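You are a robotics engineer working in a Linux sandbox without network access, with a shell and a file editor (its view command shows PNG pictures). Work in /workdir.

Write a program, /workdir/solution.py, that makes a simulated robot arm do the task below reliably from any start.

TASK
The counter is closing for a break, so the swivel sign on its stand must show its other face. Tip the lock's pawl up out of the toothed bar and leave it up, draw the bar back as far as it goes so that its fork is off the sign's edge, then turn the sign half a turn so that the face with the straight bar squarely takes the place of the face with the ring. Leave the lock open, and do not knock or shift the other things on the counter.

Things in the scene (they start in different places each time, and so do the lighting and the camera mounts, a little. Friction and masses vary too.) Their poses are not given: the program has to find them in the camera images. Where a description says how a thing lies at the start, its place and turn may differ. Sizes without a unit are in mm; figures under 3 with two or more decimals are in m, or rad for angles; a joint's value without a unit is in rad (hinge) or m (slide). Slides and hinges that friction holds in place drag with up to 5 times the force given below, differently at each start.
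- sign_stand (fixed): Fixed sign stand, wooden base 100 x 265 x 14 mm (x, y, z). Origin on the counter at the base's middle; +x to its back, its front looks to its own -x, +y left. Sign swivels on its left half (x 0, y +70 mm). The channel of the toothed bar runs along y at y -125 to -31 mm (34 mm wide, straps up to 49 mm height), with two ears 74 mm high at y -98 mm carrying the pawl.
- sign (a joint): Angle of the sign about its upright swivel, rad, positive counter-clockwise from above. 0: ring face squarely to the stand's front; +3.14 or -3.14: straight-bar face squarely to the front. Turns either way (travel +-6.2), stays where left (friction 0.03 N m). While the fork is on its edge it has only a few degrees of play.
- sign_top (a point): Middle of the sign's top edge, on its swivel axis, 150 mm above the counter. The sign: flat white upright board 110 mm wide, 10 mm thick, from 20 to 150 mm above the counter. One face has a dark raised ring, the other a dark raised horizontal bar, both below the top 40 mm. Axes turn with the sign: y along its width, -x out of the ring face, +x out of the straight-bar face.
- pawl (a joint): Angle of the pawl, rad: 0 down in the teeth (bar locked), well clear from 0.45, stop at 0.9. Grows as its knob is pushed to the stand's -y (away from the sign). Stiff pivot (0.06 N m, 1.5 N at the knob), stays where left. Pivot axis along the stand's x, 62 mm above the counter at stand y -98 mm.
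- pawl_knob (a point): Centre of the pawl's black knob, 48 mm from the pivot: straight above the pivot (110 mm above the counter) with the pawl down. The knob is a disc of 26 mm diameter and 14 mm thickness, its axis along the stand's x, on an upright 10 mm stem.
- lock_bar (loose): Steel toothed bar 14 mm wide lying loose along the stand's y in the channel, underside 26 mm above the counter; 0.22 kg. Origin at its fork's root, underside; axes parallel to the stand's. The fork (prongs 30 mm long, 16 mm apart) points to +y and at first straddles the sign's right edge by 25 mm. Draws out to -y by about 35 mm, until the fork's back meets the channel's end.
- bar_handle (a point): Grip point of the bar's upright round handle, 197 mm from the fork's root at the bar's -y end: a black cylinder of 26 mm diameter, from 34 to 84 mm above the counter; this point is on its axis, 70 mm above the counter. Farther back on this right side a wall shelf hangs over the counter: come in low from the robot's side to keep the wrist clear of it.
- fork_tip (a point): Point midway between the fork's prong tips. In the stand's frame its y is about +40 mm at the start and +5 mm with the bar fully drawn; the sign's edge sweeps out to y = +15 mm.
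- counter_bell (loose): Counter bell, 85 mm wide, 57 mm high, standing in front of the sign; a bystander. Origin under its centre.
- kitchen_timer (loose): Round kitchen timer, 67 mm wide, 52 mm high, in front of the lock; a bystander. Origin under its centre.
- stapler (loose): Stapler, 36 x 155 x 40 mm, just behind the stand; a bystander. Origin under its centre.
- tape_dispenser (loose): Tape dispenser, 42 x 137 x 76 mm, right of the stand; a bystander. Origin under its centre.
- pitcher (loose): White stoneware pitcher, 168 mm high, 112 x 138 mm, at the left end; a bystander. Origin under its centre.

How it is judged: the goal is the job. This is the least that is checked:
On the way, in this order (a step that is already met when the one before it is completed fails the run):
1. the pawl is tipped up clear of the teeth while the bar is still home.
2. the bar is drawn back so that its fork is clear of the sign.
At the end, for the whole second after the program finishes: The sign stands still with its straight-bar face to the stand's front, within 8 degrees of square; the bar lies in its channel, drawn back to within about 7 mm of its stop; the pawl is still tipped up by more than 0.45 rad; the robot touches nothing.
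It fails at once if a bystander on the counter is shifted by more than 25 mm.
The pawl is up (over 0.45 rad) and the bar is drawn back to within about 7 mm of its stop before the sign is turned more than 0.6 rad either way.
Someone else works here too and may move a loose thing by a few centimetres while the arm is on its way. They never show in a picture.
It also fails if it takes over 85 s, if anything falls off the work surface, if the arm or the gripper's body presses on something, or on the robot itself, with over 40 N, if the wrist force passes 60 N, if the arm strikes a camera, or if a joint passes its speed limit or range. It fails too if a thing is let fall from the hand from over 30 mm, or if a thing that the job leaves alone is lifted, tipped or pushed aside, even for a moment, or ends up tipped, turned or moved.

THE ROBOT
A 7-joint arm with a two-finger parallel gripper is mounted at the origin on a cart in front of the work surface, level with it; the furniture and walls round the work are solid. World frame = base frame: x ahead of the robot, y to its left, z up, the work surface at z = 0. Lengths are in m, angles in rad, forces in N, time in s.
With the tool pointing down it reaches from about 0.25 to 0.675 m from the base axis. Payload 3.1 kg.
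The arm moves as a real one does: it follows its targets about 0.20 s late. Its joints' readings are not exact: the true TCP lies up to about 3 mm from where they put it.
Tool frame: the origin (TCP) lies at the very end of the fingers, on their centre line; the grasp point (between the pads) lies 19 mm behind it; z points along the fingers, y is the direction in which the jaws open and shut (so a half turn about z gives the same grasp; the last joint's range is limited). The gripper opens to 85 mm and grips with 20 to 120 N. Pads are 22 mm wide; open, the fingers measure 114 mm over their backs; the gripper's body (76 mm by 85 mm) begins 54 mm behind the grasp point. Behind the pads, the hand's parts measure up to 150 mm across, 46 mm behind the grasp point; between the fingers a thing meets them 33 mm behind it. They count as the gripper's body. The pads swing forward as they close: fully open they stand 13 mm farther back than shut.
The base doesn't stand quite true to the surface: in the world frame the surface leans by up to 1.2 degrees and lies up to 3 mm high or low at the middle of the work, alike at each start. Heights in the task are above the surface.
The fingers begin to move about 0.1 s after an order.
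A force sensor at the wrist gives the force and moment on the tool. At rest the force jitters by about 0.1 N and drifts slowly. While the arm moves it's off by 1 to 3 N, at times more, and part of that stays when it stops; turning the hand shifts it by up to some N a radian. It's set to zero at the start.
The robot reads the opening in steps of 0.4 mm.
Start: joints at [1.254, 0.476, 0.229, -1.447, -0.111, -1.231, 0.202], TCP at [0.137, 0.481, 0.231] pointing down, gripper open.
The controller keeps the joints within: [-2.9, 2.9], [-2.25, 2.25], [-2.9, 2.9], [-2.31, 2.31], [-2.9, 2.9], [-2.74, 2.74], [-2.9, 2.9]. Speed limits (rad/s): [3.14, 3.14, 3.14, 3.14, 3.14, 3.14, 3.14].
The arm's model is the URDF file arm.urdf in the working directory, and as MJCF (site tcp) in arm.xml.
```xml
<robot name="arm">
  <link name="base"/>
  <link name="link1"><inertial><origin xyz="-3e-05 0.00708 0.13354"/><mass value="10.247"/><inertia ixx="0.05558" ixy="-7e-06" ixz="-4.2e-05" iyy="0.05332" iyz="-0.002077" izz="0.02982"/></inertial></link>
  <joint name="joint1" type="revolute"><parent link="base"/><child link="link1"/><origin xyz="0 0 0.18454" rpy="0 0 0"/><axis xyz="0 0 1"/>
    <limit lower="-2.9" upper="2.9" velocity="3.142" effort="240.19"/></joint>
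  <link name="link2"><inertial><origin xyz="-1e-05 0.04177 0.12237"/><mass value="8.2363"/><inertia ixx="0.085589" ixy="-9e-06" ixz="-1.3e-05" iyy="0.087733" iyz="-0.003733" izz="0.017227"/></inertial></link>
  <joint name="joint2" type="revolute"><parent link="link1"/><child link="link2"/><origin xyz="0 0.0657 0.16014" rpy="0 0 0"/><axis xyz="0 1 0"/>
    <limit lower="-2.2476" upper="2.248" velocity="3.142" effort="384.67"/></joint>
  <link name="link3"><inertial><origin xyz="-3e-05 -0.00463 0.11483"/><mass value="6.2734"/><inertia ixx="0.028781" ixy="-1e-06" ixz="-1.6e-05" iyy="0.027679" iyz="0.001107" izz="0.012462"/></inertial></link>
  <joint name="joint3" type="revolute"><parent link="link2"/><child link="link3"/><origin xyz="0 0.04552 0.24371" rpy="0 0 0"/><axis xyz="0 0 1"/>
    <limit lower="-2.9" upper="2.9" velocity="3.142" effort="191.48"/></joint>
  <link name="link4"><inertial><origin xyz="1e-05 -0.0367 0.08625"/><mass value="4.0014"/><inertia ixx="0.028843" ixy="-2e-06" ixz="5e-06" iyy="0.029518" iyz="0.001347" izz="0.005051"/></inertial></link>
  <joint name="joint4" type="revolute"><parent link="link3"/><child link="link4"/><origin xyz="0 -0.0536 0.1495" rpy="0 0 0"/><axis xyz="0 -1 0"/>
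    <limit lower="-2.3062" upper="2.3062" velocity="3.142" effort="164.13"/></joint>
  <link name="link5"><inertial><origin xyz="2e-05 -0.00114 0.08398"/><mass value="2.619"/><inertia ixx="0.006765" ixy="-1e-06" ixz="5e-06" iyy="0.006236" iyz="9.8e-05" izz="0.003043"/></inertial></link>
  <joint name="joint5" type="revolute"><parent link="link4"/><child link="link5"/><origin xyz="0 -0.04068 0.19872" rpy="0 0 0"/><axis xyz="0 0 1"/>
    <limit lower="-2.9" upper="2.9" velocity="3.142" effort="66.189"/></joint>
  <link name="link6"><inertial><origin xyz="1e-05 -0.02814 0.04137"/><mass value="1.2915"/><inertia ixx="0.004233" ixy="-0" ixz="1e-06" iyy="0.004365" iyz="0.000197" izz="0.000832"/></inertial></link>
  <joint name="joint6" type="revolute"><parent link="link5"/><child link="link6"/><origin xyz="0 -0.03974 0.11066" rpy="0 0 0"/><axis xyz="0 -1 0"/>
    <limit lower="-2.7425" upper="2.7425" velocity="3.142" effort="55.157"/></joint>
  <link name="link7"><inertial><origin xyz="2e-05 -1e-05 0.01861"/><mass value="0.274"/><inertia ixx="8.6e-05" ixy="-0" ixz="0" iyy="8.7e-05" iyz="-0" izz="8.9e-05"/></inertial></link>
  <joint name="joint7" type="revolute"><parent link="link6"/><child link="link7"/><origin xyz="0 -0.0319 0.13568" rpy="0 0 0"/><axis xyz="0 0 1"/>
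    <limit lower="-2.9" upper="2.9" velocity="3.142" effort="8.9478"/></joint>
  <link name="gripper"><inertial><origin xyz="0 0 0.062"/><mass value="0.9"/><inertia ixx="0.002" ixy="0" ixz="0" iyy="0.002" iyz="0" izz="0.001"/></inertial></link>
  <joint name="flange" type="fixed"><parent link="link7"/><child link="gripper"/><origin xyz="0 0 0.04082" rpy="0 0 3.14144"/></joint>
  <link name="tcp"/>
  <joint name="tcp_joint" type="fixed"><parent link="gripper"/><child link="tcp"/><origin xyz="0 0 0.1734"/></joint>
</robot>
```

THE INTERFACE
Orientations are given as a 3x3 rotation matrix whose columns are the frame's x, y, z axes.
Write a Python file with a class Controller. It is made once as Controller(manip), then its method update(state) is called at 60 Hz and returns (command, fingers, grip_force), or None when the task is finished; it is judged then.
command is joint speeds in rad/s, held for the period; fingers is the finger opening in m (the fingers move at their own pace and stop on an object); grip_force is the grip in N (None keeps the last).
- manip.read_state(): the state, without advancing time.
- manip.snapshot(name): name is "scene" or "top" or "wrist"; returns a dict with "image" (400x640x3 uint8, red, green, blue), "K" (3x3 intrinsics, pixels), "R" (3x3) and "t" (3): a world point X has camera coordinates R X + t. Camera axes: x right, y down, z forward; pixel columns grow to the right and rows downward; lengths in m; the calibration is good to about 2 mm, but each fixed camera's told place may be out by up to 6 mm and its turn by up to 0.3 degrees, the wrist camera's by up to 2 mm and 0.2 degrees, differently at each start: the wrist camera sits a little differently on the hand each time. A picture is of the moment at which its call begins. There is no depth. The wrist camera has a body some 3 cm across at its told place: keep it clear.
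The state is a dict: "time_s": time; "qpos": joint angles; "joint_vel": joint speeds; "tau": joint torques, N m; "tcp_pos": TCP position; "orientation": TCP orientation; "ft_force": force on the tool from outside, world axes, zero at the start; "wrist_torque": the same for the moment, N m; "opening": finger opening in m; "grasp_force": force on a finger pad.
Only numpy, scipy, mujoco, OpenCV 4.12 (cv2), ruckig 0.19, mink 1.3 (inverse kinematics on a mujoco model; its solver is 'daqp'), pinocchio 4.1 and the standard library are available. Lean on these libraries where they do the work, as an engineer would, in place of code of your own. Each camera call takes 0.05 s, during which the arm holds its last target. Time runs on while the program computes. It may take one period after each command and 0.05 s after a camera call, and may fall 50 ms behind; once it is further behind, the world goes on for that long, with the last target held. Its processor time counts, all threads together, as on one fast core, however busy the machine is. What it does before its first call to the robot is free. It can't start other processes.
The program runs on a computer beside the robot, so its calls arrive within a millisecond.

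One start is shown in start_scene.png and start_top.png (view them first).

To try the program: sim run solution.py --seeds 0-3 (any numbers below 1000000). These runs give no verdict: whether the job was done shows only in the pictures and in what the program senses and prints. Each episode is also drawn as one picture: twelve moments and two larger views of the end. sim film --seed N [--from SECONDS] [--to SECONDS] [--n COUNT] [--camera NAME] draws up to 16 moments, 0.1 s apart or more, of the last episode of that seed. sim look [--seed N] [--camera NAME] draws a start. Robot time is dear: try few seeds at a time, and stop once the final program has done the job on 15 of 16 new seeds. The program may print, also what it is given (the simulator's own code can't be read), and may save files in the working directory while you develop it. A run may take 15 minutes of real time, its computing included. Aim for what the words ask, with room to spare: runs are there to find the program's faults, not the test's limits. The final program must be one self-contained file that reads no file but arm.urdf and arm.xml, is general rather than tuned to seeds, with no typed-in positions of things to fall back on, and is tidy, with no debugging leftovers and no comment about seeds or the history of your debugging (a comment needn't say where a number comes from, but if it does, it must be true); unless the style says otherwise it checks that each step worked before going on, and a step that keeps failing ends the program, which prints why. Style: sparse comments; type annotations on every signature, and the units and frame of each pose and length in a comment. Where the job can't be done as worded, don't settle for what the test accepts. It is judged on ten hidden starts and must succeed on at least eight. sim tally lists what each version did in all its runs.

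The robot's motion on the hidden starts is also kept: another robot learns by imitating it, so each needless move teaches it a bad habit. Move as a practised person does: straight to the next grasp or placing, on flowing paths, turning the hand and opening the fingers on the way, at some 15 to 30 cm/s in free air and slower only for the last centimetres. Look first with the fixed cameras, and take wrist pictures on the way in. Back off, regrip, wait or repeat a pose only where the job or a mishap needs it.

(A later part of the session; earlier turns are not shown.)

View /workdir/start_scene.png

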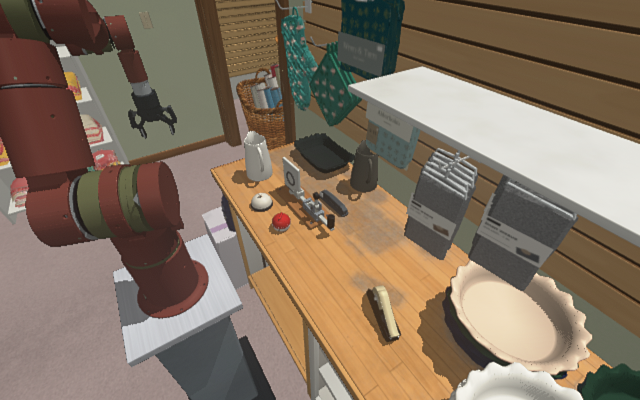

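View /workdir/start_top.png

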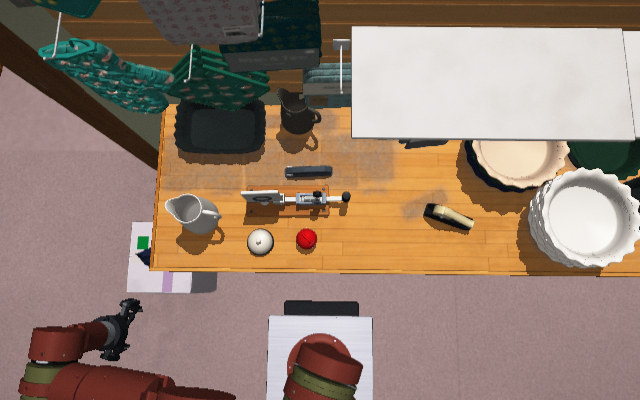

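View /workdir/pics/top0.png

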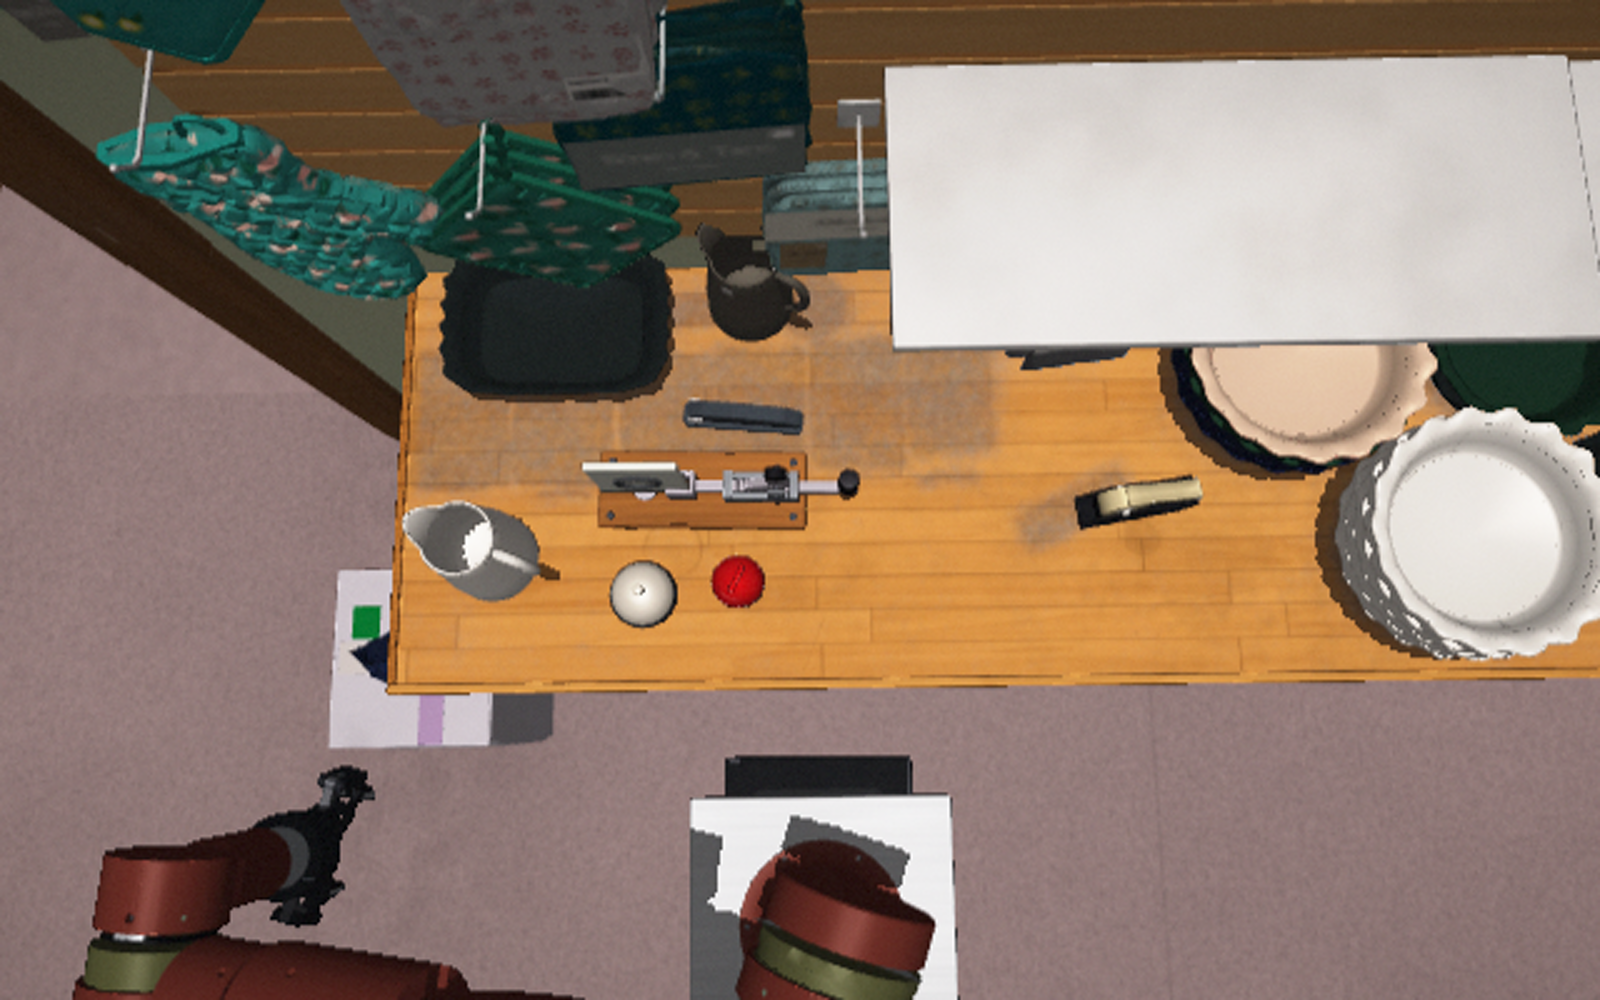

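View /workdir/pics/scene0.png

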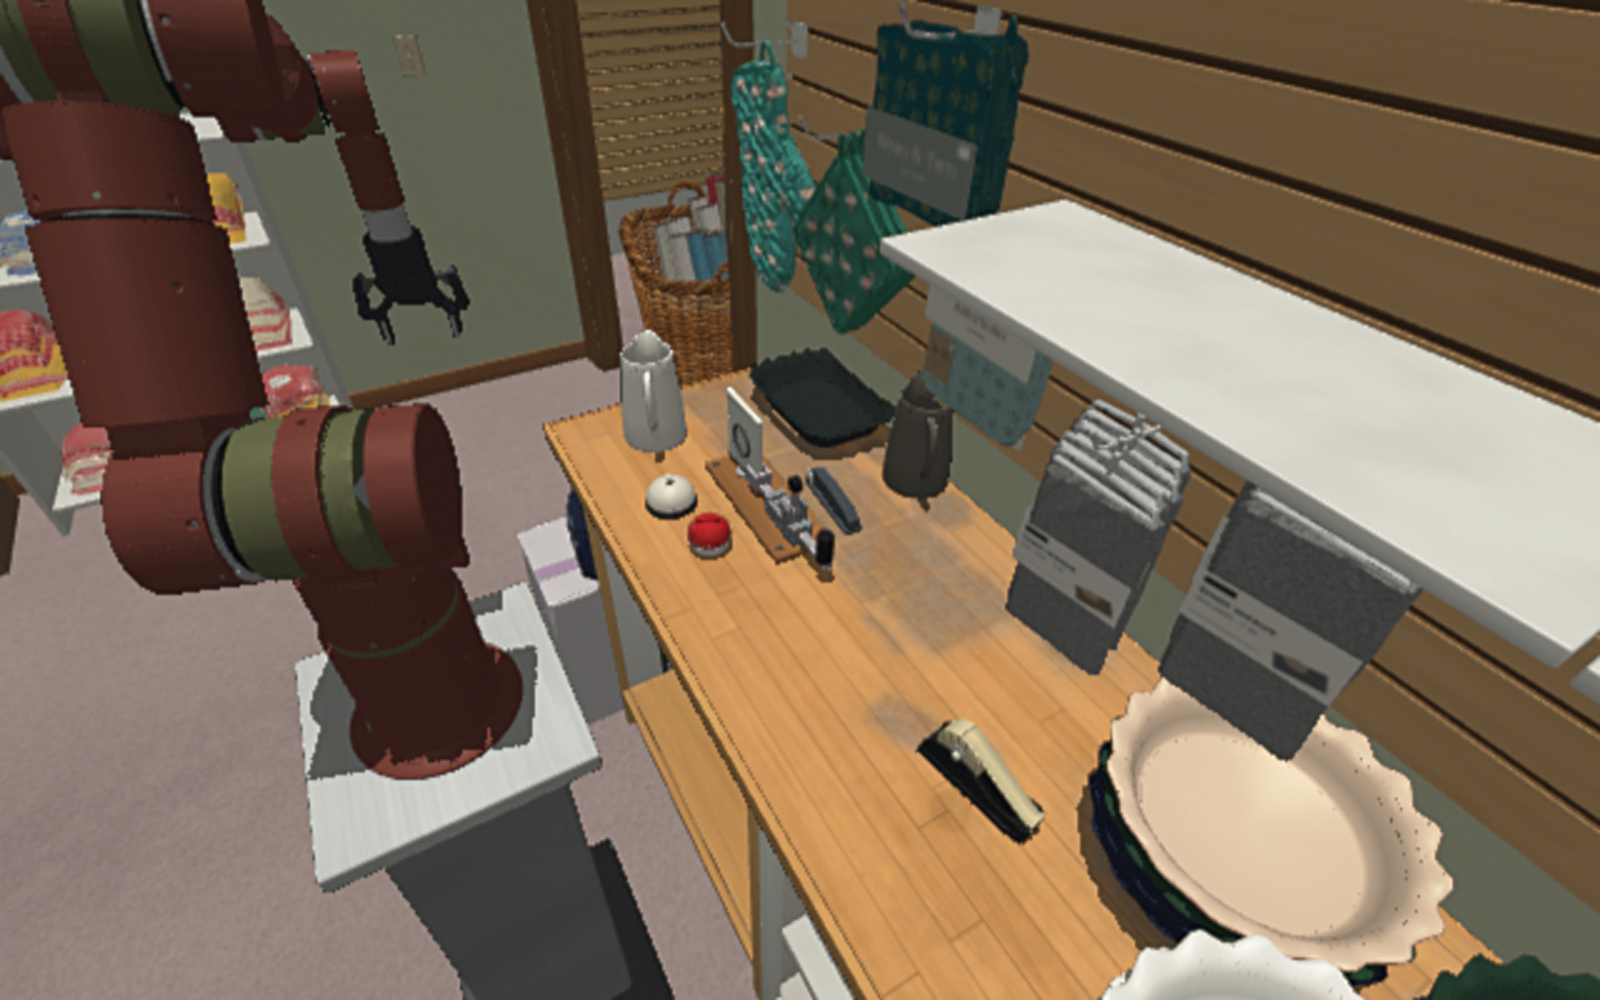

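```bash
cd /workdir; cat > v3.py <<'E'
import pickle,cv2,numpy as np
np.set_printoptions(precision=4,suppress=True)
d=pickle.load(open('data/snap_0.pkl','rb'))
def ray(c,uv):
    v=c['R'].T@np.linalg.solve(c['K'],[(uv[0]+.5)/2.5-.5,(uv[1]+.5)/2.5-.5,1]);return -c['R'].T@c['t'],v/np.linalg.norm(v)
def tri(a,b):
    A=0;B=0
    for c,uv in((d['top'],a),(d['scene'],b)):
        o,v=ray(c,uv);M=np.eye(3)-np.outer(v,v);A=A+M;B=B+M@o
    return np.linalg.solve(A,B)
print('shelf',tri((893,345),(882,241)),tri((886,68),(1068,200)))
print('knob',tri((775,472),(795,484)),'handle',tri((849,481),(825,535)))
print('pitcher',tri((405,520),(648,332)))
print('hook',tri((470,215),(778,122)),tri((108,165),(722,25)))
E
python v3.py
cat > coarse.py <<'E'
import pickle,cv2,numpy as np,time,glob
from scipy.ndimage import map_coordinates
from scipy.optimize import minimize
def project(c,P):
    p=(P@c['R'].T+c['t'])@c['K'].T
    return p[...,:2]/p[...,2:]
def backproject(c,uv,z):
    o=-c['R'].T@c['t']; v=np.c_[uv,np.ones(len(uv))]@np.linalg.inv(c['K']).T@c['R']
    return o+v*((z-o[2])/v[:,2:])
def cues(im):
    f=im.astype(np.float32); hi=f.max(2); 
    wood=np.clip(((f[...,0]-f[...,2])/(hi+10)-0.2)/0.2,0,1)
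    dark=np.clip((90-hi)/35,0,1)
    return np.stack([dark,(1-wood)*(1-dark),wood*(1-dark)],-1)
def template():
    P=[];W=[]
    def add(pts,k,w):
        pts=np.array(pts,float)/1000
        for p in pts: P.append(p);v=np.zeros(3);v[k]=w/len(pts);W.append(v)
    a=np.linspace(0,2*np.pi,8,endpoint=False)
    add([(8*np.cos(t),-187+8*np.sin(t),80) for t in a],0,1)
    add([(3*np.cos(t),-98+9*np.sin(t),112) for t in a],0,1)
    add([(0,y,z) for y in np.linspace(20,120,9) for z in (148,135)],1,1)
    add([(0,y,34) for y in (-165,-155,-145,-135,-20,-10,0)]+[(x,y,45) for x in(-13,13) for y in(-40,-55,-70)],1,1)
    add([(x,y,14) for x in(-35,) for y in np.linspace(-110,100,12)]+[(x,y,34) for x in(-16,16) for y in(-160,-145,-15)]+[(20*np.cos(t),-187-22*np.sin(t),75) for t in np.linspace(0,np.pi,5)],2,1)
    add([(14,y,150) for y in np.linspace(20,120,6)]+[(0,132,150)],1,-.5)
    return np.array(P),np.array(W)
P,W=template()
def score(c,cu,poses):
    co,si=np.cos(poses[:,2:]),np.sin(poses[:,2:])
    X=np.stack([poses[:,:1]+co*P[:,0]-si*P[:,1],poses[:,1:2]+si*P[:,0]+co*P[:,1],np.broadcast_to(P[:,2],(len(poses),len(P)))],-1)
    uv=project(c,X).astype(np.float32)
    return (cv2.remap(cu,uv,None,cv2.INTER_LINEAR)*W).sum((1,2))
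def find(c):
    cu=cues(c['image'])
    dark=cu[...,0]
    blob=cv2.GaussianBlur(dark,(0,0),2.5)-cv2.GaussianBlur(dark,(0,0),6)
    v,u=np.nonzero((blob==cv2.dilate(blob,np.ones((7,7))))&(blob>0.25))
    H=backproject(c,np.c_[u,v],0.065)
    r=np.hypot(H[:,0],H[:,1]);H=H[(r>.25)&(r<.75)]
    yaw=np.radians(np.arange(-90,90,1.5))
    poses=np.array([(h[0]-.187*np.sin(a),h[1]+.187*np.cos(a),a) for h in H for a in yaw])
    cu=cv2.GaussianBlur(cu,(0,0),.8)
    s=score(c,cu,poses);best=poses[s.argmax()]
    for st in(.002,.0007):
        g=np.mgrid[-3:4,-3:4,-3:4].reshape(3,-1).T*[st,st,st*5]
        ss=score(c,cu,best+g);best=(best+g)[ss.argmax()]
    return best,ss.max(),np.sort(s.reshape(len(H),-1).max(1))[::-1][:3]
if __name__=='__main__':
  np.set_printoptions(precision=4,suppress=True)
  for k in range(12):
    c=pickle.load(open(f'data/snap_{k}.pkl','rb'))['top'];t=time.time()
    b,s,o=find(c);print(b,s,o,time.time()-t,'handle drawn',b[:2]+.222*np.array([np.sin(b[2]),-np.cos(b[2])]))
E
python coarse.py
```

```text
shelf [ 0.5614 -0.0659  0.503 ] [ 0.8213 -0.0668  0.5032]
knob [0.5306 0.0448 0.1107] handle [ 0.5252 -0.0448  0.086 ]
pitcher [0.4727 0.4602 0.1697]
hook [0.6589 0.2999 0.5254] [0.6883 0.5635 0.5967]
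[ 0.5312  0.142  -0.0292] 4.819498581530413 [4.7901 3.1835 3.1726] 0.23263311386108398 handle drawn [ 0.5247 -0.0799]
[ 0.5725  0.1387 -0.2003] 4.806672992185437 [4.7456 3.2753 3.1416] 0.09627413749694824 handle drawn [ 0.5284 -0.0789]
[0.5136 0.1435 0.0912] 4.8511550376028145 [4.808  3.0409 2.9673] 0.10016393661499023 handle drawn [ 0.5338 -0.0775]
[ 0.5588  0.1039 -0.2259] 4.875627883891333 [4.818  3.1732 3.1416] 0.06120729446411133 handle drawn [ 0.5091 -0.1124]
[ 0.494   0.1025 -0.1409] 4.836126019303441 [4.8155 3.216  3.1839] 0.06626105308532715 handle drawn [ 0.4628 -0.1173]
[ 0.5098  0.1746 -0.2094] 4.856266739085776 [4.7852 3.1779 3.0692] 0.09626603126525879 handle drawn [ 0.4636 -0.0425]
[ 0.4861  0.1165 -0.1017] 4.663457888664432 [4.6132 3.2586 3.2557] 0.07035040855407715 handle drawn [ 0.4636 -0.1044]
[ 0.5495  0.1155 -0.1536] 4.828627185081562 [4.7881 3.1808 3.0269] 0.06962871551513672 handle drawn [ 0.5156 -0.1039]
[0.5459 0.1729 0.0262] 4.828651947480578 [4.7276 3.2122 3.1742] 0.07244873046875 handle drawn [ 0.5517 -0.049 ]
[0.4767 0.2485 0.0327] 4.8220523585925505 [4.722  3.1646 2.8125] 0.05517888069152832 handle drawn [0.4839 0.0267]
[ 0.4607  0.2269 -0.2159] 4.815289397275398 [4.7729 3.161  3.0261] 0.057544708251953125 handle drawn [0.4132 0.0101]
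[ 0.4606  0.0091 -0.1798] 4.671257884584116 [4.6249 3.1492 3.1282] 0.05843973159790039 handle drawn [ 0.4209 -0.2093]
```

```bash
cd /workdir; cat >> v3.py <<'E'
print('potholder',tri((585,287),(848,332)),tri((418,243),(798,235)),tri((680,222),(905,275)))
print('mitt',tri((390,297),(780,290)))
print('towel',tri((768,245),(928,287)),'tea',tri((575,190),(868,172)),tri((808,168),(968,220)))
print('kettle',tri((705,228),(920,375)))
E
python v3.py; time (for s in $(seq 100 147); do sim look --seed $s --camera top; done | tail -1)
cat > dist.py <<'E'
from coarse import *
c0=pickle.load(open('data/snap_0.pkl','rb'))['top']
sift=cv2.SIFT_create();k0,d0=sift.detectAndCompute(c0['image'],None)
np.set_printoptions(precision=3,suppress=True)
for i in range(5,53):
    im=cv2.imread(f'pics/look_{i}.png')[...,::-1].copy()
    k,d=sift.detectAndCompute(im,None)
    m=[a for a,b in cv2.BFMatcher().knnMatch(d,d0,2) if a.distance<.75*b.distance]
    H,_=cv2.estimateAffinePartial2D(np.array([k[a.queryIdx].pt for a in m]),np.array([k0[a.trainIdx].pt for a in m]))
    c=dict(c0,image=cv2.warpAffine(im,H,(640,400)))
    b,s,o=find(c);print(b,round(s,2),o[1].round(2),'handle',b[:2]+.222*np.array([np.sin(b[2]),-np.cos(b[2])]),'sign',b[:2]-.07*np.array([np.sin(b[2]),-np.cos(b[2])]))
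E
python dist.py
```

```text
shelf [ 0.5614 -0.0659  0.503 ] [ 0.8213 -0.0668  0.5032]
knob [0.5306 0.0448 0.1107] handle [ 0.5252 -0.0448  0.086 ]
pitcher [0.4727 0.4602 0.1697]
hook [0.6589 0.2999 0.5254] [0.6883 0.5635 0.5967]
potholder [0.7405 0.2551 0.1982] [0.7433 0.4141 0.3066] [0.7503 0.1321 0.3454]
mitt [0.7405 0.4867 0.1751]
towel [0.7146 0.0406 0.3725] tea [0.7302 0.215  0.4666] [0.7409 0.0048 0.4703]
kettle [0.811  0.1257 0.1688]
picture: /workdir/pics/look_52.png
[ 0.208  0.674 -0.983] 3.19 2.79 handle [0.023 0.551] sign [0.266 0.713]
[ 0.482  0.098 -0.026] 4.85 3.19 handle [ 0.477 -0.124] sign [0.484 0.168]
[ 0.552  0.082 -0.128] 4.69 3.16 handle [ 0.524 -0.138] sign [0.561 0.151]
[0.488 0.2   0.059] 4.85 3.21 handle [ 0.501 -0.021] sign [0.484 0.27 ]
[ 0.556  0.138 -0.18 ] 4.87 3.14 handle [ 0.516 -0.08 ] sign [0.568 0.207]
[ 0.501  0.23  -0.062] 4.83 3.18 handle [0.487 0.008] sign [0.505 0.3  ]
[ 0.474  0.172 -0.062] 4.86 3.18 handle [ 0.46  -0.049] sign [0.478 0.242]
[0.513 0.235 0.02 ] 4.82 3.24 handle [0.518 0.013] sign [0.512 0.305]
[ 0.55   0.091 -0.111] 4.79 3.22 handle [ 0.526 -0.13 ] sign [0.558 0.16 ]
[ 0.469  0.115 -0.115] 4.83 3.19 handle [ 0.443 -0.105] sign [0.477 0.185]
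[ 0.48   0.141 -0.052] 4.77 3.22 handle [ 0.468 -0.081] sign [0.483 0.21 ]
[ 0.493  0.092 -0.   ] 4.68 3.04 handle [ 0.493 -0.13 ] sign [0.493 0.162]
[ 0.565  0.142 -0.213] 4.87 3.19 handle [ 0.518 -0.075] sign [0.579 0.21 ]
[ 0.506  0.046 -0.017] 4.74 3.2 handle [ 0.502 -0.176] sign [0.507 0.116]
[0.546 0.132 0.016] 4.83 3.21 handle [ 0.549 -0.09 ] sign [0.545 0.202]
[0.479 0.184 0.052] 4.86 3.22 handle [ 0.491 -0.038] sign [0.475 0.253]
[0.511 0.119 0.095] 4.51 3.18 handle [ 0.532 -0.102] sign [0.504 0.188]
[ 0.521  0.189 -0.101] 4.88 3.18 handle [ 0.498 -0.032] sign [0.528 0.258]
[ 0.51   0.082 -0.154] 4.87 3.18 handle [ 0.476 -0.137] sign [0.521 0.151]
[ 0.537  0.117 -0.181] 4.72 3.19 handle [ 0.497 -0.101] sign [0.549 0.186]
[ 0.531  0.136 -0.007] 4.68 3.18 handle [ 0.53  -0.086] sign [0.532 0.206]
[ 0.508  0.173 -0.016] 4.86 3.18 handle [ 0.505 -0.049] sign [0.51  0.243]
[ 0.486  0.042 -0.151] 4.44 3.18 handle [ 0.452 -0.178] sign [0.496 0.111]
[ 0.502  0.057 -0.161] 4.82 3.15 handle [ 0.467 -0.162] sign [0.514 0.126]
[0.497 0.253 0.02 ] 4.84 3.2 handle [0.502 0.031] sign [0.496 0.323]
[ 0.507  0.216 -0.17 ] 4.41 3.24 handle [ 0.47  -0.003] sign [0.519 0.285]
[0.472 0.188 0.108] 4.8 3.23 handle [ 0.496 -0.033] sign [0.464 0.257]
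[0.539 0.162 0.089] 4.84 3.19 handle [ 0.558 -0.059] sign [0.533 0.232]
[ 0.539  0.236 -0.086] 4.9 3.18 handle [0.52  0.015] sign [0.545 0.306]
[0.583 0.152 0.082] 4.74 3.16 handle [ 0.601 -0.069] sign [0.577 0.222]
[ 0.471  0.107 -0.082] 4.81 3.18 handle [ 0.453 -0.115] sign [0.477 0.176]
[ 0.494  0.154 -0.187] 4.69 3.27 handle [ 0.453 -0.064] sign [0.507 0.223]
[0.495 0.094 0.079] 4.83 3.18 handle [ 0.513 -0.127] sign [0.49  0.164]
[ 0.58   0.168 -0.03 ] 4.8 3.22 handle [ 0.574 -0.054] sign [0.582 0.238]
[0.515 0.161 0.033] 4.67 3.18 handle [ 0.523 -0.061] sign [0.513 0.231]
[0.494 0.098 0.108] 4.73 3.02 handle [ 0.518 -0.123] sign [0.486 0.167]
[ 0.549  0.148 -0.105] 4.4 3.21 handle [ 0.526 -0.073] sign [0.556 0.217]
[ 0.481  0.177 -0.02 ] 4.83 3.19 handle [ 0.477 -0.045] sign [0.483 0.246]
[0.511 0.241 0.095] 4.49 3.18 handle [0.532 0.02 ] sign [0.504 0.311]
[ 0.466  0.175 -0.197] 4.85 3.18 handle [ 0.422 -0.043] sign [0.479 0.243]
[ 0.521  0.106 -0.157] 4.8 3.12 handle [ 0.486 -0.113] sign [0.532 0.175]
[ 0.577  0.101 -0.154] 4.73 3.04 handle [ 0.543 -0.118] sign [0.588 0.17 ]
[0.523 0.092 0.098] 4.56 3.2 handle [ 0.544 -0.129] sign [0.516 0.162]
[0.568 0.136 0.   ] 4.89 3.16 handle [ 0.568 -0.086] sign [0.568 0.206]
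[ 0.508  0.056 -0.199] 4.27 3.18 handle [ 0.464 -0.162] sign [0.522 0.124]
[ 0.546  0.145 -0.164] 4.82 3.19 handle [ 0.51  -0.074] sign [0.558 0.214]
[ 0.49   0.099 -0.111] 4.64 3.0 handle [ 0.466 -0.121] sign [0.498 0.169]
[ 0.494  0.225 -0.036] 4.84 3.17 handle [0.486 0.003] sign [0.496 0.294]

real	10m46.344s
user	0m2.061s
sys	0m1.654s
```

View /workdir/pics/look_5.png

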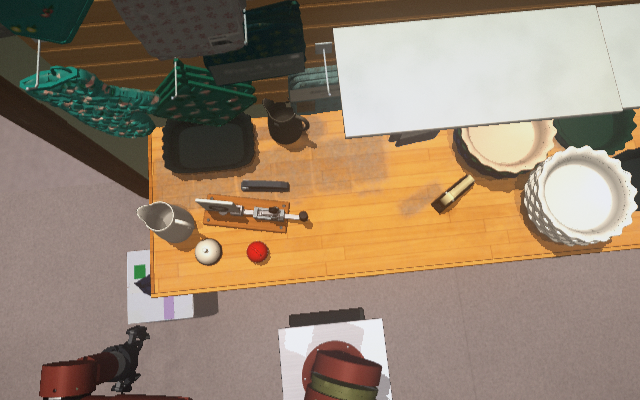

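```bash
cd /workdir; python - <<'E'
import cv2
im=cv2.imread('pics/look_5.png')[...,::-1];print(im[216,303],im[210,273],im[230,320],im[225,230],im[203,210],im[216,293])
E
python - <<'E'
import re
s=open('/workdir/coarse.py').read()
s=s.replace("dark=np.clip((90-hi)/35,0,1)","ref=cv2.blur(cv2.morphologyEx(hi,cv2.MORPH_CLOSE,np.ones((21,21))),(9,9)); dark=np.clip((0.6-hi/(ref+5))/0.2,0,1)")
open('/workdir/coarse.py','w').write(s)
E
python coarse.py; python dist.py | awk '{print}' | cut -c1-40
```

```text
[94 74 63] [71 52 39] [235 164  74] [191 114  50] [115 107  92] [233 221 212]
[ 0.5326  0.142  -0.0327] 4.799465154313645 [4.7748 3.1956 3.1315] 0.10323286056518555 handle drawn [ 0.5253 -0.0799]
[ 0.5726  0.1377 -0.2024] 4.4377792491301316 [4.3471 3.3565 3.3217] 0.10837459564208984 handle drawn [ 0.528  -0.0798]
[0.5142 0.1441 0.0882] 4.725360695815412 [4.6104 3.1649 3.1581] 0.08243393898010254 handle drawn [ 0.5337 -0.077 ]
[ 0.5599  0.1042 -0.2256] 4.731968875212458 [4.6919 3.2204 3.0714] 0.07803201675415039 handle drawn [ 0.5103 -0.1122]
[ 0.4946  0.1025 -0.1374] 4.790001148283002 [4.7065 3.3339 3.1913] 0.11393332481384277 handle drawn [ 0.4642 -0.1174]
[ 0.5101  0.175  -0.2059] 4.777430541672375 [4.7151 3.2462 3.238 ] 0.09477567672729492 handle drawn [ 0.4647 -0.0423]
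[ 0.4872  0.1165 -0.1017] 4.787208720984088 [4.7456 3.2531 3.2467] 0.29168152809143066 handle drawn [ 0.4646 -0.1043]
[ 0.5502  0.1148 -0.1506] 4.7791725508575835 [4.6926 3.2533 3.2115] 0.07857608795166016 handle drawn [ 0.5169 -0.1047]
[0.5466 0.1729 0.0262] 4.678998765923346 [4.6218 3.271  3.128 ] 0.0825190544128418 handle drawn [ 0.5524 -0.049 ]
[0.4774 0.2485 0.0327] 4.758699940173534 [4.6998 3.3149 3.2077] 0.07537436485290527 handle drawn [0.4846 0.0267]
[ 0.4614  0.2269 -0.2194] 4.549864340973463 [4.3836 3.2758 3.0914] 0.06764411926269531 handle drawn [0.4131 0.0102]
[ 0.4612  0.0095 -0.1768] 4.836230307850761 [4.8117 2.9112 2.9087] 0.0648963451385498 handle drawn [ 0.4222 -0.209 ]
[ 0.512  0.226 -0.209] 4.73 3.17 handle 
[ 0.483  0.098 -0.029] 4.81 3.38 handle 
[ 0.552  0.082 -0.117] 4.6 2.94 handle [
[0.489 0.2   0.056] 4.78 3.22 handle [ 0
[ 0.557  0.138 -0.183] 4.82 3.19 handle 
[ 0.501  0.23  -0.069] 4.75 3.23 handle 
[ 0.475  0.172 -0.069] 4.8 3.08 handle [
[0.514 0.235 0.013] 4.71 3.4 handle [0.5
[ 0.551  0.091 -0.115] 4.63 3.33 handle 
[ 0.47   0.116 -0.118] 4.82 3.25 handle 
[ 0.48   0.141 -0.056] 4.52 3.23 handle 
[0.493 0.091 0.   ] 4.8 2.94 handle [ 0.
[ 0.565  0.142 -0.216] 4.81 3.36 handle 
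[ 0.506  0.046 -0.016] 4.79 3.29 handle 
[0.547 0.132 0.01 ] 4.78 3.27 handle [ 0
[0.48  0.184 0.049] 4.79 3.31 handle [ 0
[0.512 0.119 0.091] 4.76 3.25 handle [ 0
[ 0.521  0.189 -0.101] 4.86 3.19 handle 
[ 0.511  0.082 -0.154] 4.82 3.22 handle 
[ 0.538  0.117 -0.183] 4.74 3.32 handle 
[ 0.532  0.136 -0.006] 4.74 3.31 handle 
[ 0.508  0.173 -0.013] 4.88 3.2 handle [
[ 0.486  0.041 -0.154] 4.75 3.16 handle 
[ 0.502  0.057 -0.161] 4.81 3.04 handle 
[0.498 0.253 0.013] 4.78 3.23 handle [0.
[ 0.508  0.216 -0.173] 4.77 3.22 handle 
[0.473 0.187 0.105] 4.74 3.36 handle [ 0
[0.54  0.162 0.079] 4.81 3.24 handle [ 0
[ 0.539  0.236 -0.082] 4.89 3.4 handle [
[0.584 0.153 0.082] 4.53 3.35 handle [ 0
[ 0.472  0.107 -0.085] 4.76 3.42 handle 
[ 0.494  0.154 -0.18 ] 4.65 3.43 handle 
[0.495 0.094 0.082] 4.83 3.03 handle [ 0
[ 0.581  0.168 -0.026] 4.76 3.24 handle 
[0.516 0.161 0.036] 4.86 3.14 handle [ 0
[0.494 0.098 0.105] 4.31 3.18 handle [ 0
[ 0.55   0.148 -0.108] 4.77 3.23 handle 
[ 0.482  0.177 -0.026] 4.73 3.17 handle 
[0.511 0.242 0.098] 4.87 3.15 handle [0.
[ 0.466  0.175 -0.19 ] 4.77 3.08 handle 
[ 0.522  0.106 -0.161] 4.83 3.19 handle 
[ 0.577  0.101 -0.15 ] 4.55 3.04 handle 
[0.524 0.092 0.091] 4.68 3.19 handle [ 0
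[ 0.568  0.136 -0.007] 4.85 3.1 handle [
[ 0.508  0.056 -0.197] 4.83 3.35 handle 
[ 0.547  0.145 -0.171] 4.77 3.22 handle 
[ 0.49   0.099 -0.111] 4.65 3.21 handle 
[ 0.494  0.225 -0.036] 4.78 3.48 handle
```

```bash
cd /workdir; cat > probe.py <<'E'
import pickle,os,time,numpy as np,mujoco,mink,cv2
from scipy.spatial.transform import Rotation as Rot, Slerp
from scipy.interpolate import BPoly
E
sed -n '/^def project/,/^if __name__/p' coarse.py | head -n -1 >> probe.py
cat >> probe.py <<'E'
DT=1/60
DOWN=np.array([[0,1,0],[1,0,0],[0,0,-1.]])
class Controller:
    def __init__(s,m):
        s.m=m; s.model=mujoco.MjModel.from_xml_path('arm.xml'); s.cfg=mink.Configuration(s.model)
        s.task=mink.FrameTask('tcp','site',1.0,0.5); s.post=mink.PostureTask(s.model,1e-2)
        s.g=s.run(); s.log=[]; s.pics=[]; s.fing=0.085
    def update(s,st):
        s.st=st
        try: v=next(s.g)
        except StopIteration:
            pickle.dump(dict(log=s.log,pics=s.pics,top=s.top,scene=s.scene,pose=s.pose),open(f'data/probe_{s.pose[0]:.3f}_{s.pose[1]:.3f}.pkl','wb'));return None
        s.log.append((st,s.cfg.q.copy()))
        return v,s.fing,20.
    def step(s,p,R):
        s.task.set_target(mink.SE3.from_rotation_and_translation(mink.SO3.from_matrix(R),p))
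        s.post.set_target(s.cfg.q)
        v=mink.solve_ik(s.cfg,[s.task,s.post],DT,'daqp',1e-6); s.cfg.integrate_inplace(v,DT); s.p,s.R=p,R
        return v
    def move(s,pts,R,T,shots):
        b=BPoly(np.array([s.p]+pts)[:,None],[0,1]); sl=Slerp([0,1],Rot.from_matrix([s.R,R])); n=int(T*60)
        for i in range(1,n+1):
            u=i/n;u=u*u*(3-2*u)
            if i in [int(x*n) for x in shots]: s.shot()
            yield s.step(b(u),sl(min(1,u*1.3)).as_matrix())
    def shot(s):
        c=s.m.snapshot('wrist');c['st']=s.st;s.pics.append(c)
    def hold(s,n):
        for i in range(n): yield s.step(s.p,s.R)
    def run(s):
        s.top=s.m.snapshot('top');s.scene=s.m.snapshot('scene');s.pose=find(s.top)[0];print(s.pose)
        s.cfg.update(s.st['qpos']);s.p=s.st['tcp_pos'];s.R=s.st['orientation']
        S=Rot.from_euler('z',s.pose[2]).as_matrix();o=np.r_[s.pose[:2],0]
        w=lambda *p:o+S@np.array(p)
        L=S@Rot.from_euler('x',-15,degrees=True).as_matrix()@DOWN
        s.shot();s.fing=0.055
        yield from s.move([w(-.08,.12,.28),w(0,-.045,.28),w(0,-.085,.15)],L,3.2,[.45,.55,.65,.72,.8,.9])
        yield from s.hold(30);s.shot()
        yield from s.move([w(0,-.16,.14)],L,1,[]);yield from s.hold(30);s.shot()
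        yield from s.move([w(0,-.05,.2),w(0,.07,.19)],S@DOWN,1.6,[.5,.8]);yield from s.hold(30);s.shot()
E
sim run probe.py --seeds 0-3; ls data pics | grep -v -e look -e snap
```

```text
seed 0: ran (9.47 s, 0.17 s of it while the program computed)
  peaks (forces smoothed over 0.04 s; joint_speed as a share of its limit): {'wrist_N': 1.57, 'joint_speed': 0.24}
  printed:
    [ 0.55992624  0.10422104 -0.22561945]
seed 1: ran (9.39 s, 0.09 s of it while the program computed)
  peaks (forces smoothed over 0.04 s; joint_speed as a share of its limit): {'wrist_N': 1.35, 'joint_speed': 0.26}
  printed:
    [0.51416831 0.14423503 0.08821976]
seed 2: ran (9.35 s, 0.05 s of it while the program computed)
  peaks (forces smoothed over 0.04 s; joint_speed as a share of its limit): {'wrist_N': 1.46, 'joint_speed': 0.23}
  printed:
    [ 0.57262746  0.13770222 -0.20243951]
seed 3: ran (9.38 s, 0.08 s of it while the program computed)
  peaks (forces smoothed over 0.04 s; joint_speed as a share of its limit): {'wrist_N': 1.4, 'joint_speed': 0.25}
  printed:
    [ 0.53257354  0.14199104 -0.03267994]
seed 0 drawn, picture: /workdir/pics/film_16_0.png
seed 1 drawn, picture: /workdir/pics/film_16_1.png
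seed 2 drawn, picture: /workdir/pics/film_16_2.png
seed 3 drawn, picture: /workdir/pics/film_16_3.png
4 run
data:
probe_0.514_0.144.pkl
probe_0.533_0.142.pkl
probe_0.560_0.104.pkl
probe_0.573_0.138.pkl

pics:
film_16_0.png
film_16_1.png
film_16_2.png
film_16_3.png
scene0.png
scene_all.png
top0.png
top_all.png
```

```bash
cd /workdir; cat > v4.py <<'E'
import pickle,cv2,numpy as np,glob
np.set_printoptions(precision=4,suppress=True,linewidth=160)
for i,f in enumerate(sorted(glob.glob('data/probe*'))):
    d=pickle.load(open(f,'rb'))
    ims=[c['image'][...,::-1] for c in d['pics']]
    cv2.imwrite(f'pics/w{i}.png',np.vstack([np.hstack(ims[i:i+3]) for i in range(0,12,3)]))
    if i==0:
        for st,q in d['log'][::15]: print(round(st['time_s'],2),st['qpos'],(q-st['qpos'])[[0,1,3]],st['ft_force'],st['opening'])
E
python v4.py
```

View /workdir/pics/w0.png

View /workdir/pics/film_16_0.png

```text
0.0 [ 1.2542  0.4825  0.2296 -1.453  -0.1089 -1.2309  0.2023] [-0.0001 -0.0001 -0.0001] [0. 0. 0.] 0.0852
0.49 [ 1.2506  0.4795  0.2296 -1.4531 -0.1087 -1.2308  0.1939] [-0.0298 -0.0102 -0.0119] [-0.7452  0.6353  0.0618] 0.0664
0.74 [ 1.2058  0.459   0.2169 -1.4636 -0.1025 -1.2406  0.1269] [-0.0695 -0.0153 -0.0204] [-0.4061  0.9365 -1.1166] 0.055200000000000006
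0.99 [ 1.1154  0.4347  0.1957 -1.4796 -0.0947 -1.2634 -0.0087] [-0.1012 -0.0096 -0.0085] [-0.1029  0.0146  0.1465] 0.055200000000000006
1.24 [ 0.9903  0.4196  0.1707 -1.481  -0.0951 -1.2989 -0.1922] [-0.1183  0.0073  0.0147] [-0.5916  0.1065 -0.3934] 0.055200000000000006
1.49 [ 0.8483  0.4234  0.1494 -1.4555 -0.1144 -1.3388 -0.3956] [-0.119   0.028   0.0315] [0.0045 0.7287 0.2704] 0.055200000000000006
1.79 [ 0.6858  0.4569  0.1339 -1.4056 -0.1563 -1.3748 -0.6209] [-0.0823  0.0344  0.0274] [ 0.2333 -0.0676  0.4866] 0.055200000000000006
2.09 [ 0.5653  0.5005  0.1297 -1.3628 -0.2052 -1.3843 -0.7978] [-0.06    0.0358  0.0149] [ 1.2691  0.5863 -0.1093] 0.055200000000000006
2.34 [ 0.4912  0.5374  0.1267 -1.3437 -0.2455 -1.3727 -0.9092] [-0.0534  0.0423 -0.001 ] [0.3993 1.1676 0.655 ] 0.055200000000000006
2.64 [ 0.4281  0.5814  0.1192 -1.3433 -0.294  -1.3286 -1.0115] [-0.0343  0.0365 -0.0223] [0.9401 1.2718 0.9572] 0.055200000000000006
2.94 [ 0.3856  0.6181  0.1074 -1.3652 -0.3203 -1.2651 -1.0661] [-0.0268  0.0319 -0.0286] [0.0406 0.7707 0.8462] 0.055200000000000006
3.24 [ 0.355   0.6497  0.095  -1.3941 -0.3291 -1.1972 -1.0881] [-0.0137  0.0281 -0.0293] [ 0.5322  1.3357 -0.379 ] 0.055200000000000006
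3.54 [ 0.3394  0.6771  0.0839 -1.4233 -0.3352 -1.1377 -1.094 ] [-0.0048  0.0195 -0.0208] [-0.0583  0.7412 -0.2466] 0.055200000000000006
3.79 [ 0.3346  0.6911  0.0783 -1.4388 -0.3382 -1.1069 -1.0942] [-0.0011  0.0102 -0.0104] [ 0.7071  0.8962 -0.1259] 0.055200000000000006
4.04 [ 0.3337  0.6944  0.0768 -1.4425 -0.3391 -1.0987 -1.0937] [-0.0001  0.007  -0.0067] [0.3285 0.9932 0.2212] 0.055200000000000006
4.34 [ 0.3335  0.6948  0.0766 -1.4431 -0.3391 -1.0979 -1.0935] [-0.0014  0.0064 -0.007 ] [0.3893 0.857  0.1536] 0.055200000000000006
4.59 [ 0.3277  0.6948  0.0749 -1.4466 -0.3393 -1.0926 -1.0999] [-0.022   0.0049 -0.0174] [0.4191 0.9338 0.4326] 0.055200000000000006
4.84 [ 0.297   0.6944  0.0663 -1.4616 -0.3404 -1.0703 -1.1307] [-0.0355  0.0051 -0.0204] [0.6301 1.265  0.164 ] 0.055200000000000006
5.09 [ 0.2535  0.6937  0.0563 -1.4779 -0.3426 -1.0414 -1.1738] [-0.0317  0.0077 -0.0152] [0.1068 0.9273 0.2732] 0.055200000000000006
5.34 [ 0.2193  0.6941  0.0499 -1.4871 -0.3447 -1.0208 -1.2072] [-0.0091  0.0082 -0.0084] [0.1413 0.1955 0.1055] 0.055200000000000006
5.59 [ 0.2115  0.6955  0.0489 -1.4892 -0.3452 -1.0154 -1.2163] [-0.0013  0.0067 -0.0063] [0.4278 0.9316 0.092 ] 0.055200000000000006
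5.89 [ 0.2105  0.6958  0.0486 -1.4895 -0.3452 -1.0148 -1.2173] [ 0.      0.005  -0.0051] [0.2237 0.8193 0.0442] 0.055200000000000006
6.14 [ 0.21    0.6921  0.0522 -1.4875 -0.339  -1.023  -1.218 ] [ 0.0065 -0.0153  0.0116] [ 0.371   0.4996 -0.2393] 0.055200000000000006
6.39 [ 0.218   0.6637  0.0821 -1.4636 -0.3034 -1.0665 -1.2187] [ 0.0117 -0.0218  0.0238] [ 0.1522  1.0275 -0.1475] 0.055200000000000006
6.69 [ 0.2366  0.625   0.1364 -1.4183 -0.236  -1.1354 -1.2053] [ 0.0122 -0.0088  0.02  ] [-0.6085 -0.4899  1.0221] 0.055200000000000006
6.94 [ 0.2527  0.6081  0.1758 -1.3856 -0.1858 -1.171  -1.1847] [ 0.0181 -0.0012  0.0217] [-0.2937  0.8006  0.3618] 0.055200000000000006
7.24 [ 0.2928  0.605   0.2192 -1.3449 -0.1446 -1.1946 -1.1326] [0.0352 0.0182 0.0169] [ 0.3563  0.4357 -0.312 ] 0.055200000000000006
7.49 [ 0.3347  0.62    0.2351 -1.3178 -0.1481 -1.2086 -1.0799] [0.0226 0.016  0.0099] [0.5483 0.4143 0.4357] 0.055200000000000006
7.74 [ 0.3552  0.6289  0.242  -1.3037 -0.1541 -1.2151 -1.0535] [ 0.0027  0.0073 -0.0039] [0.3825 0.3606 0.3433] 0.055200000000000006
7.99 [ 0.3568  0.6297  0.2427 -1.3019 -0.1551 -1.2159 -1.05  ] [ 0.001   0.0066 -0.0057] [0.5057 0.359  0.1531] 0.055200000000000006
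```

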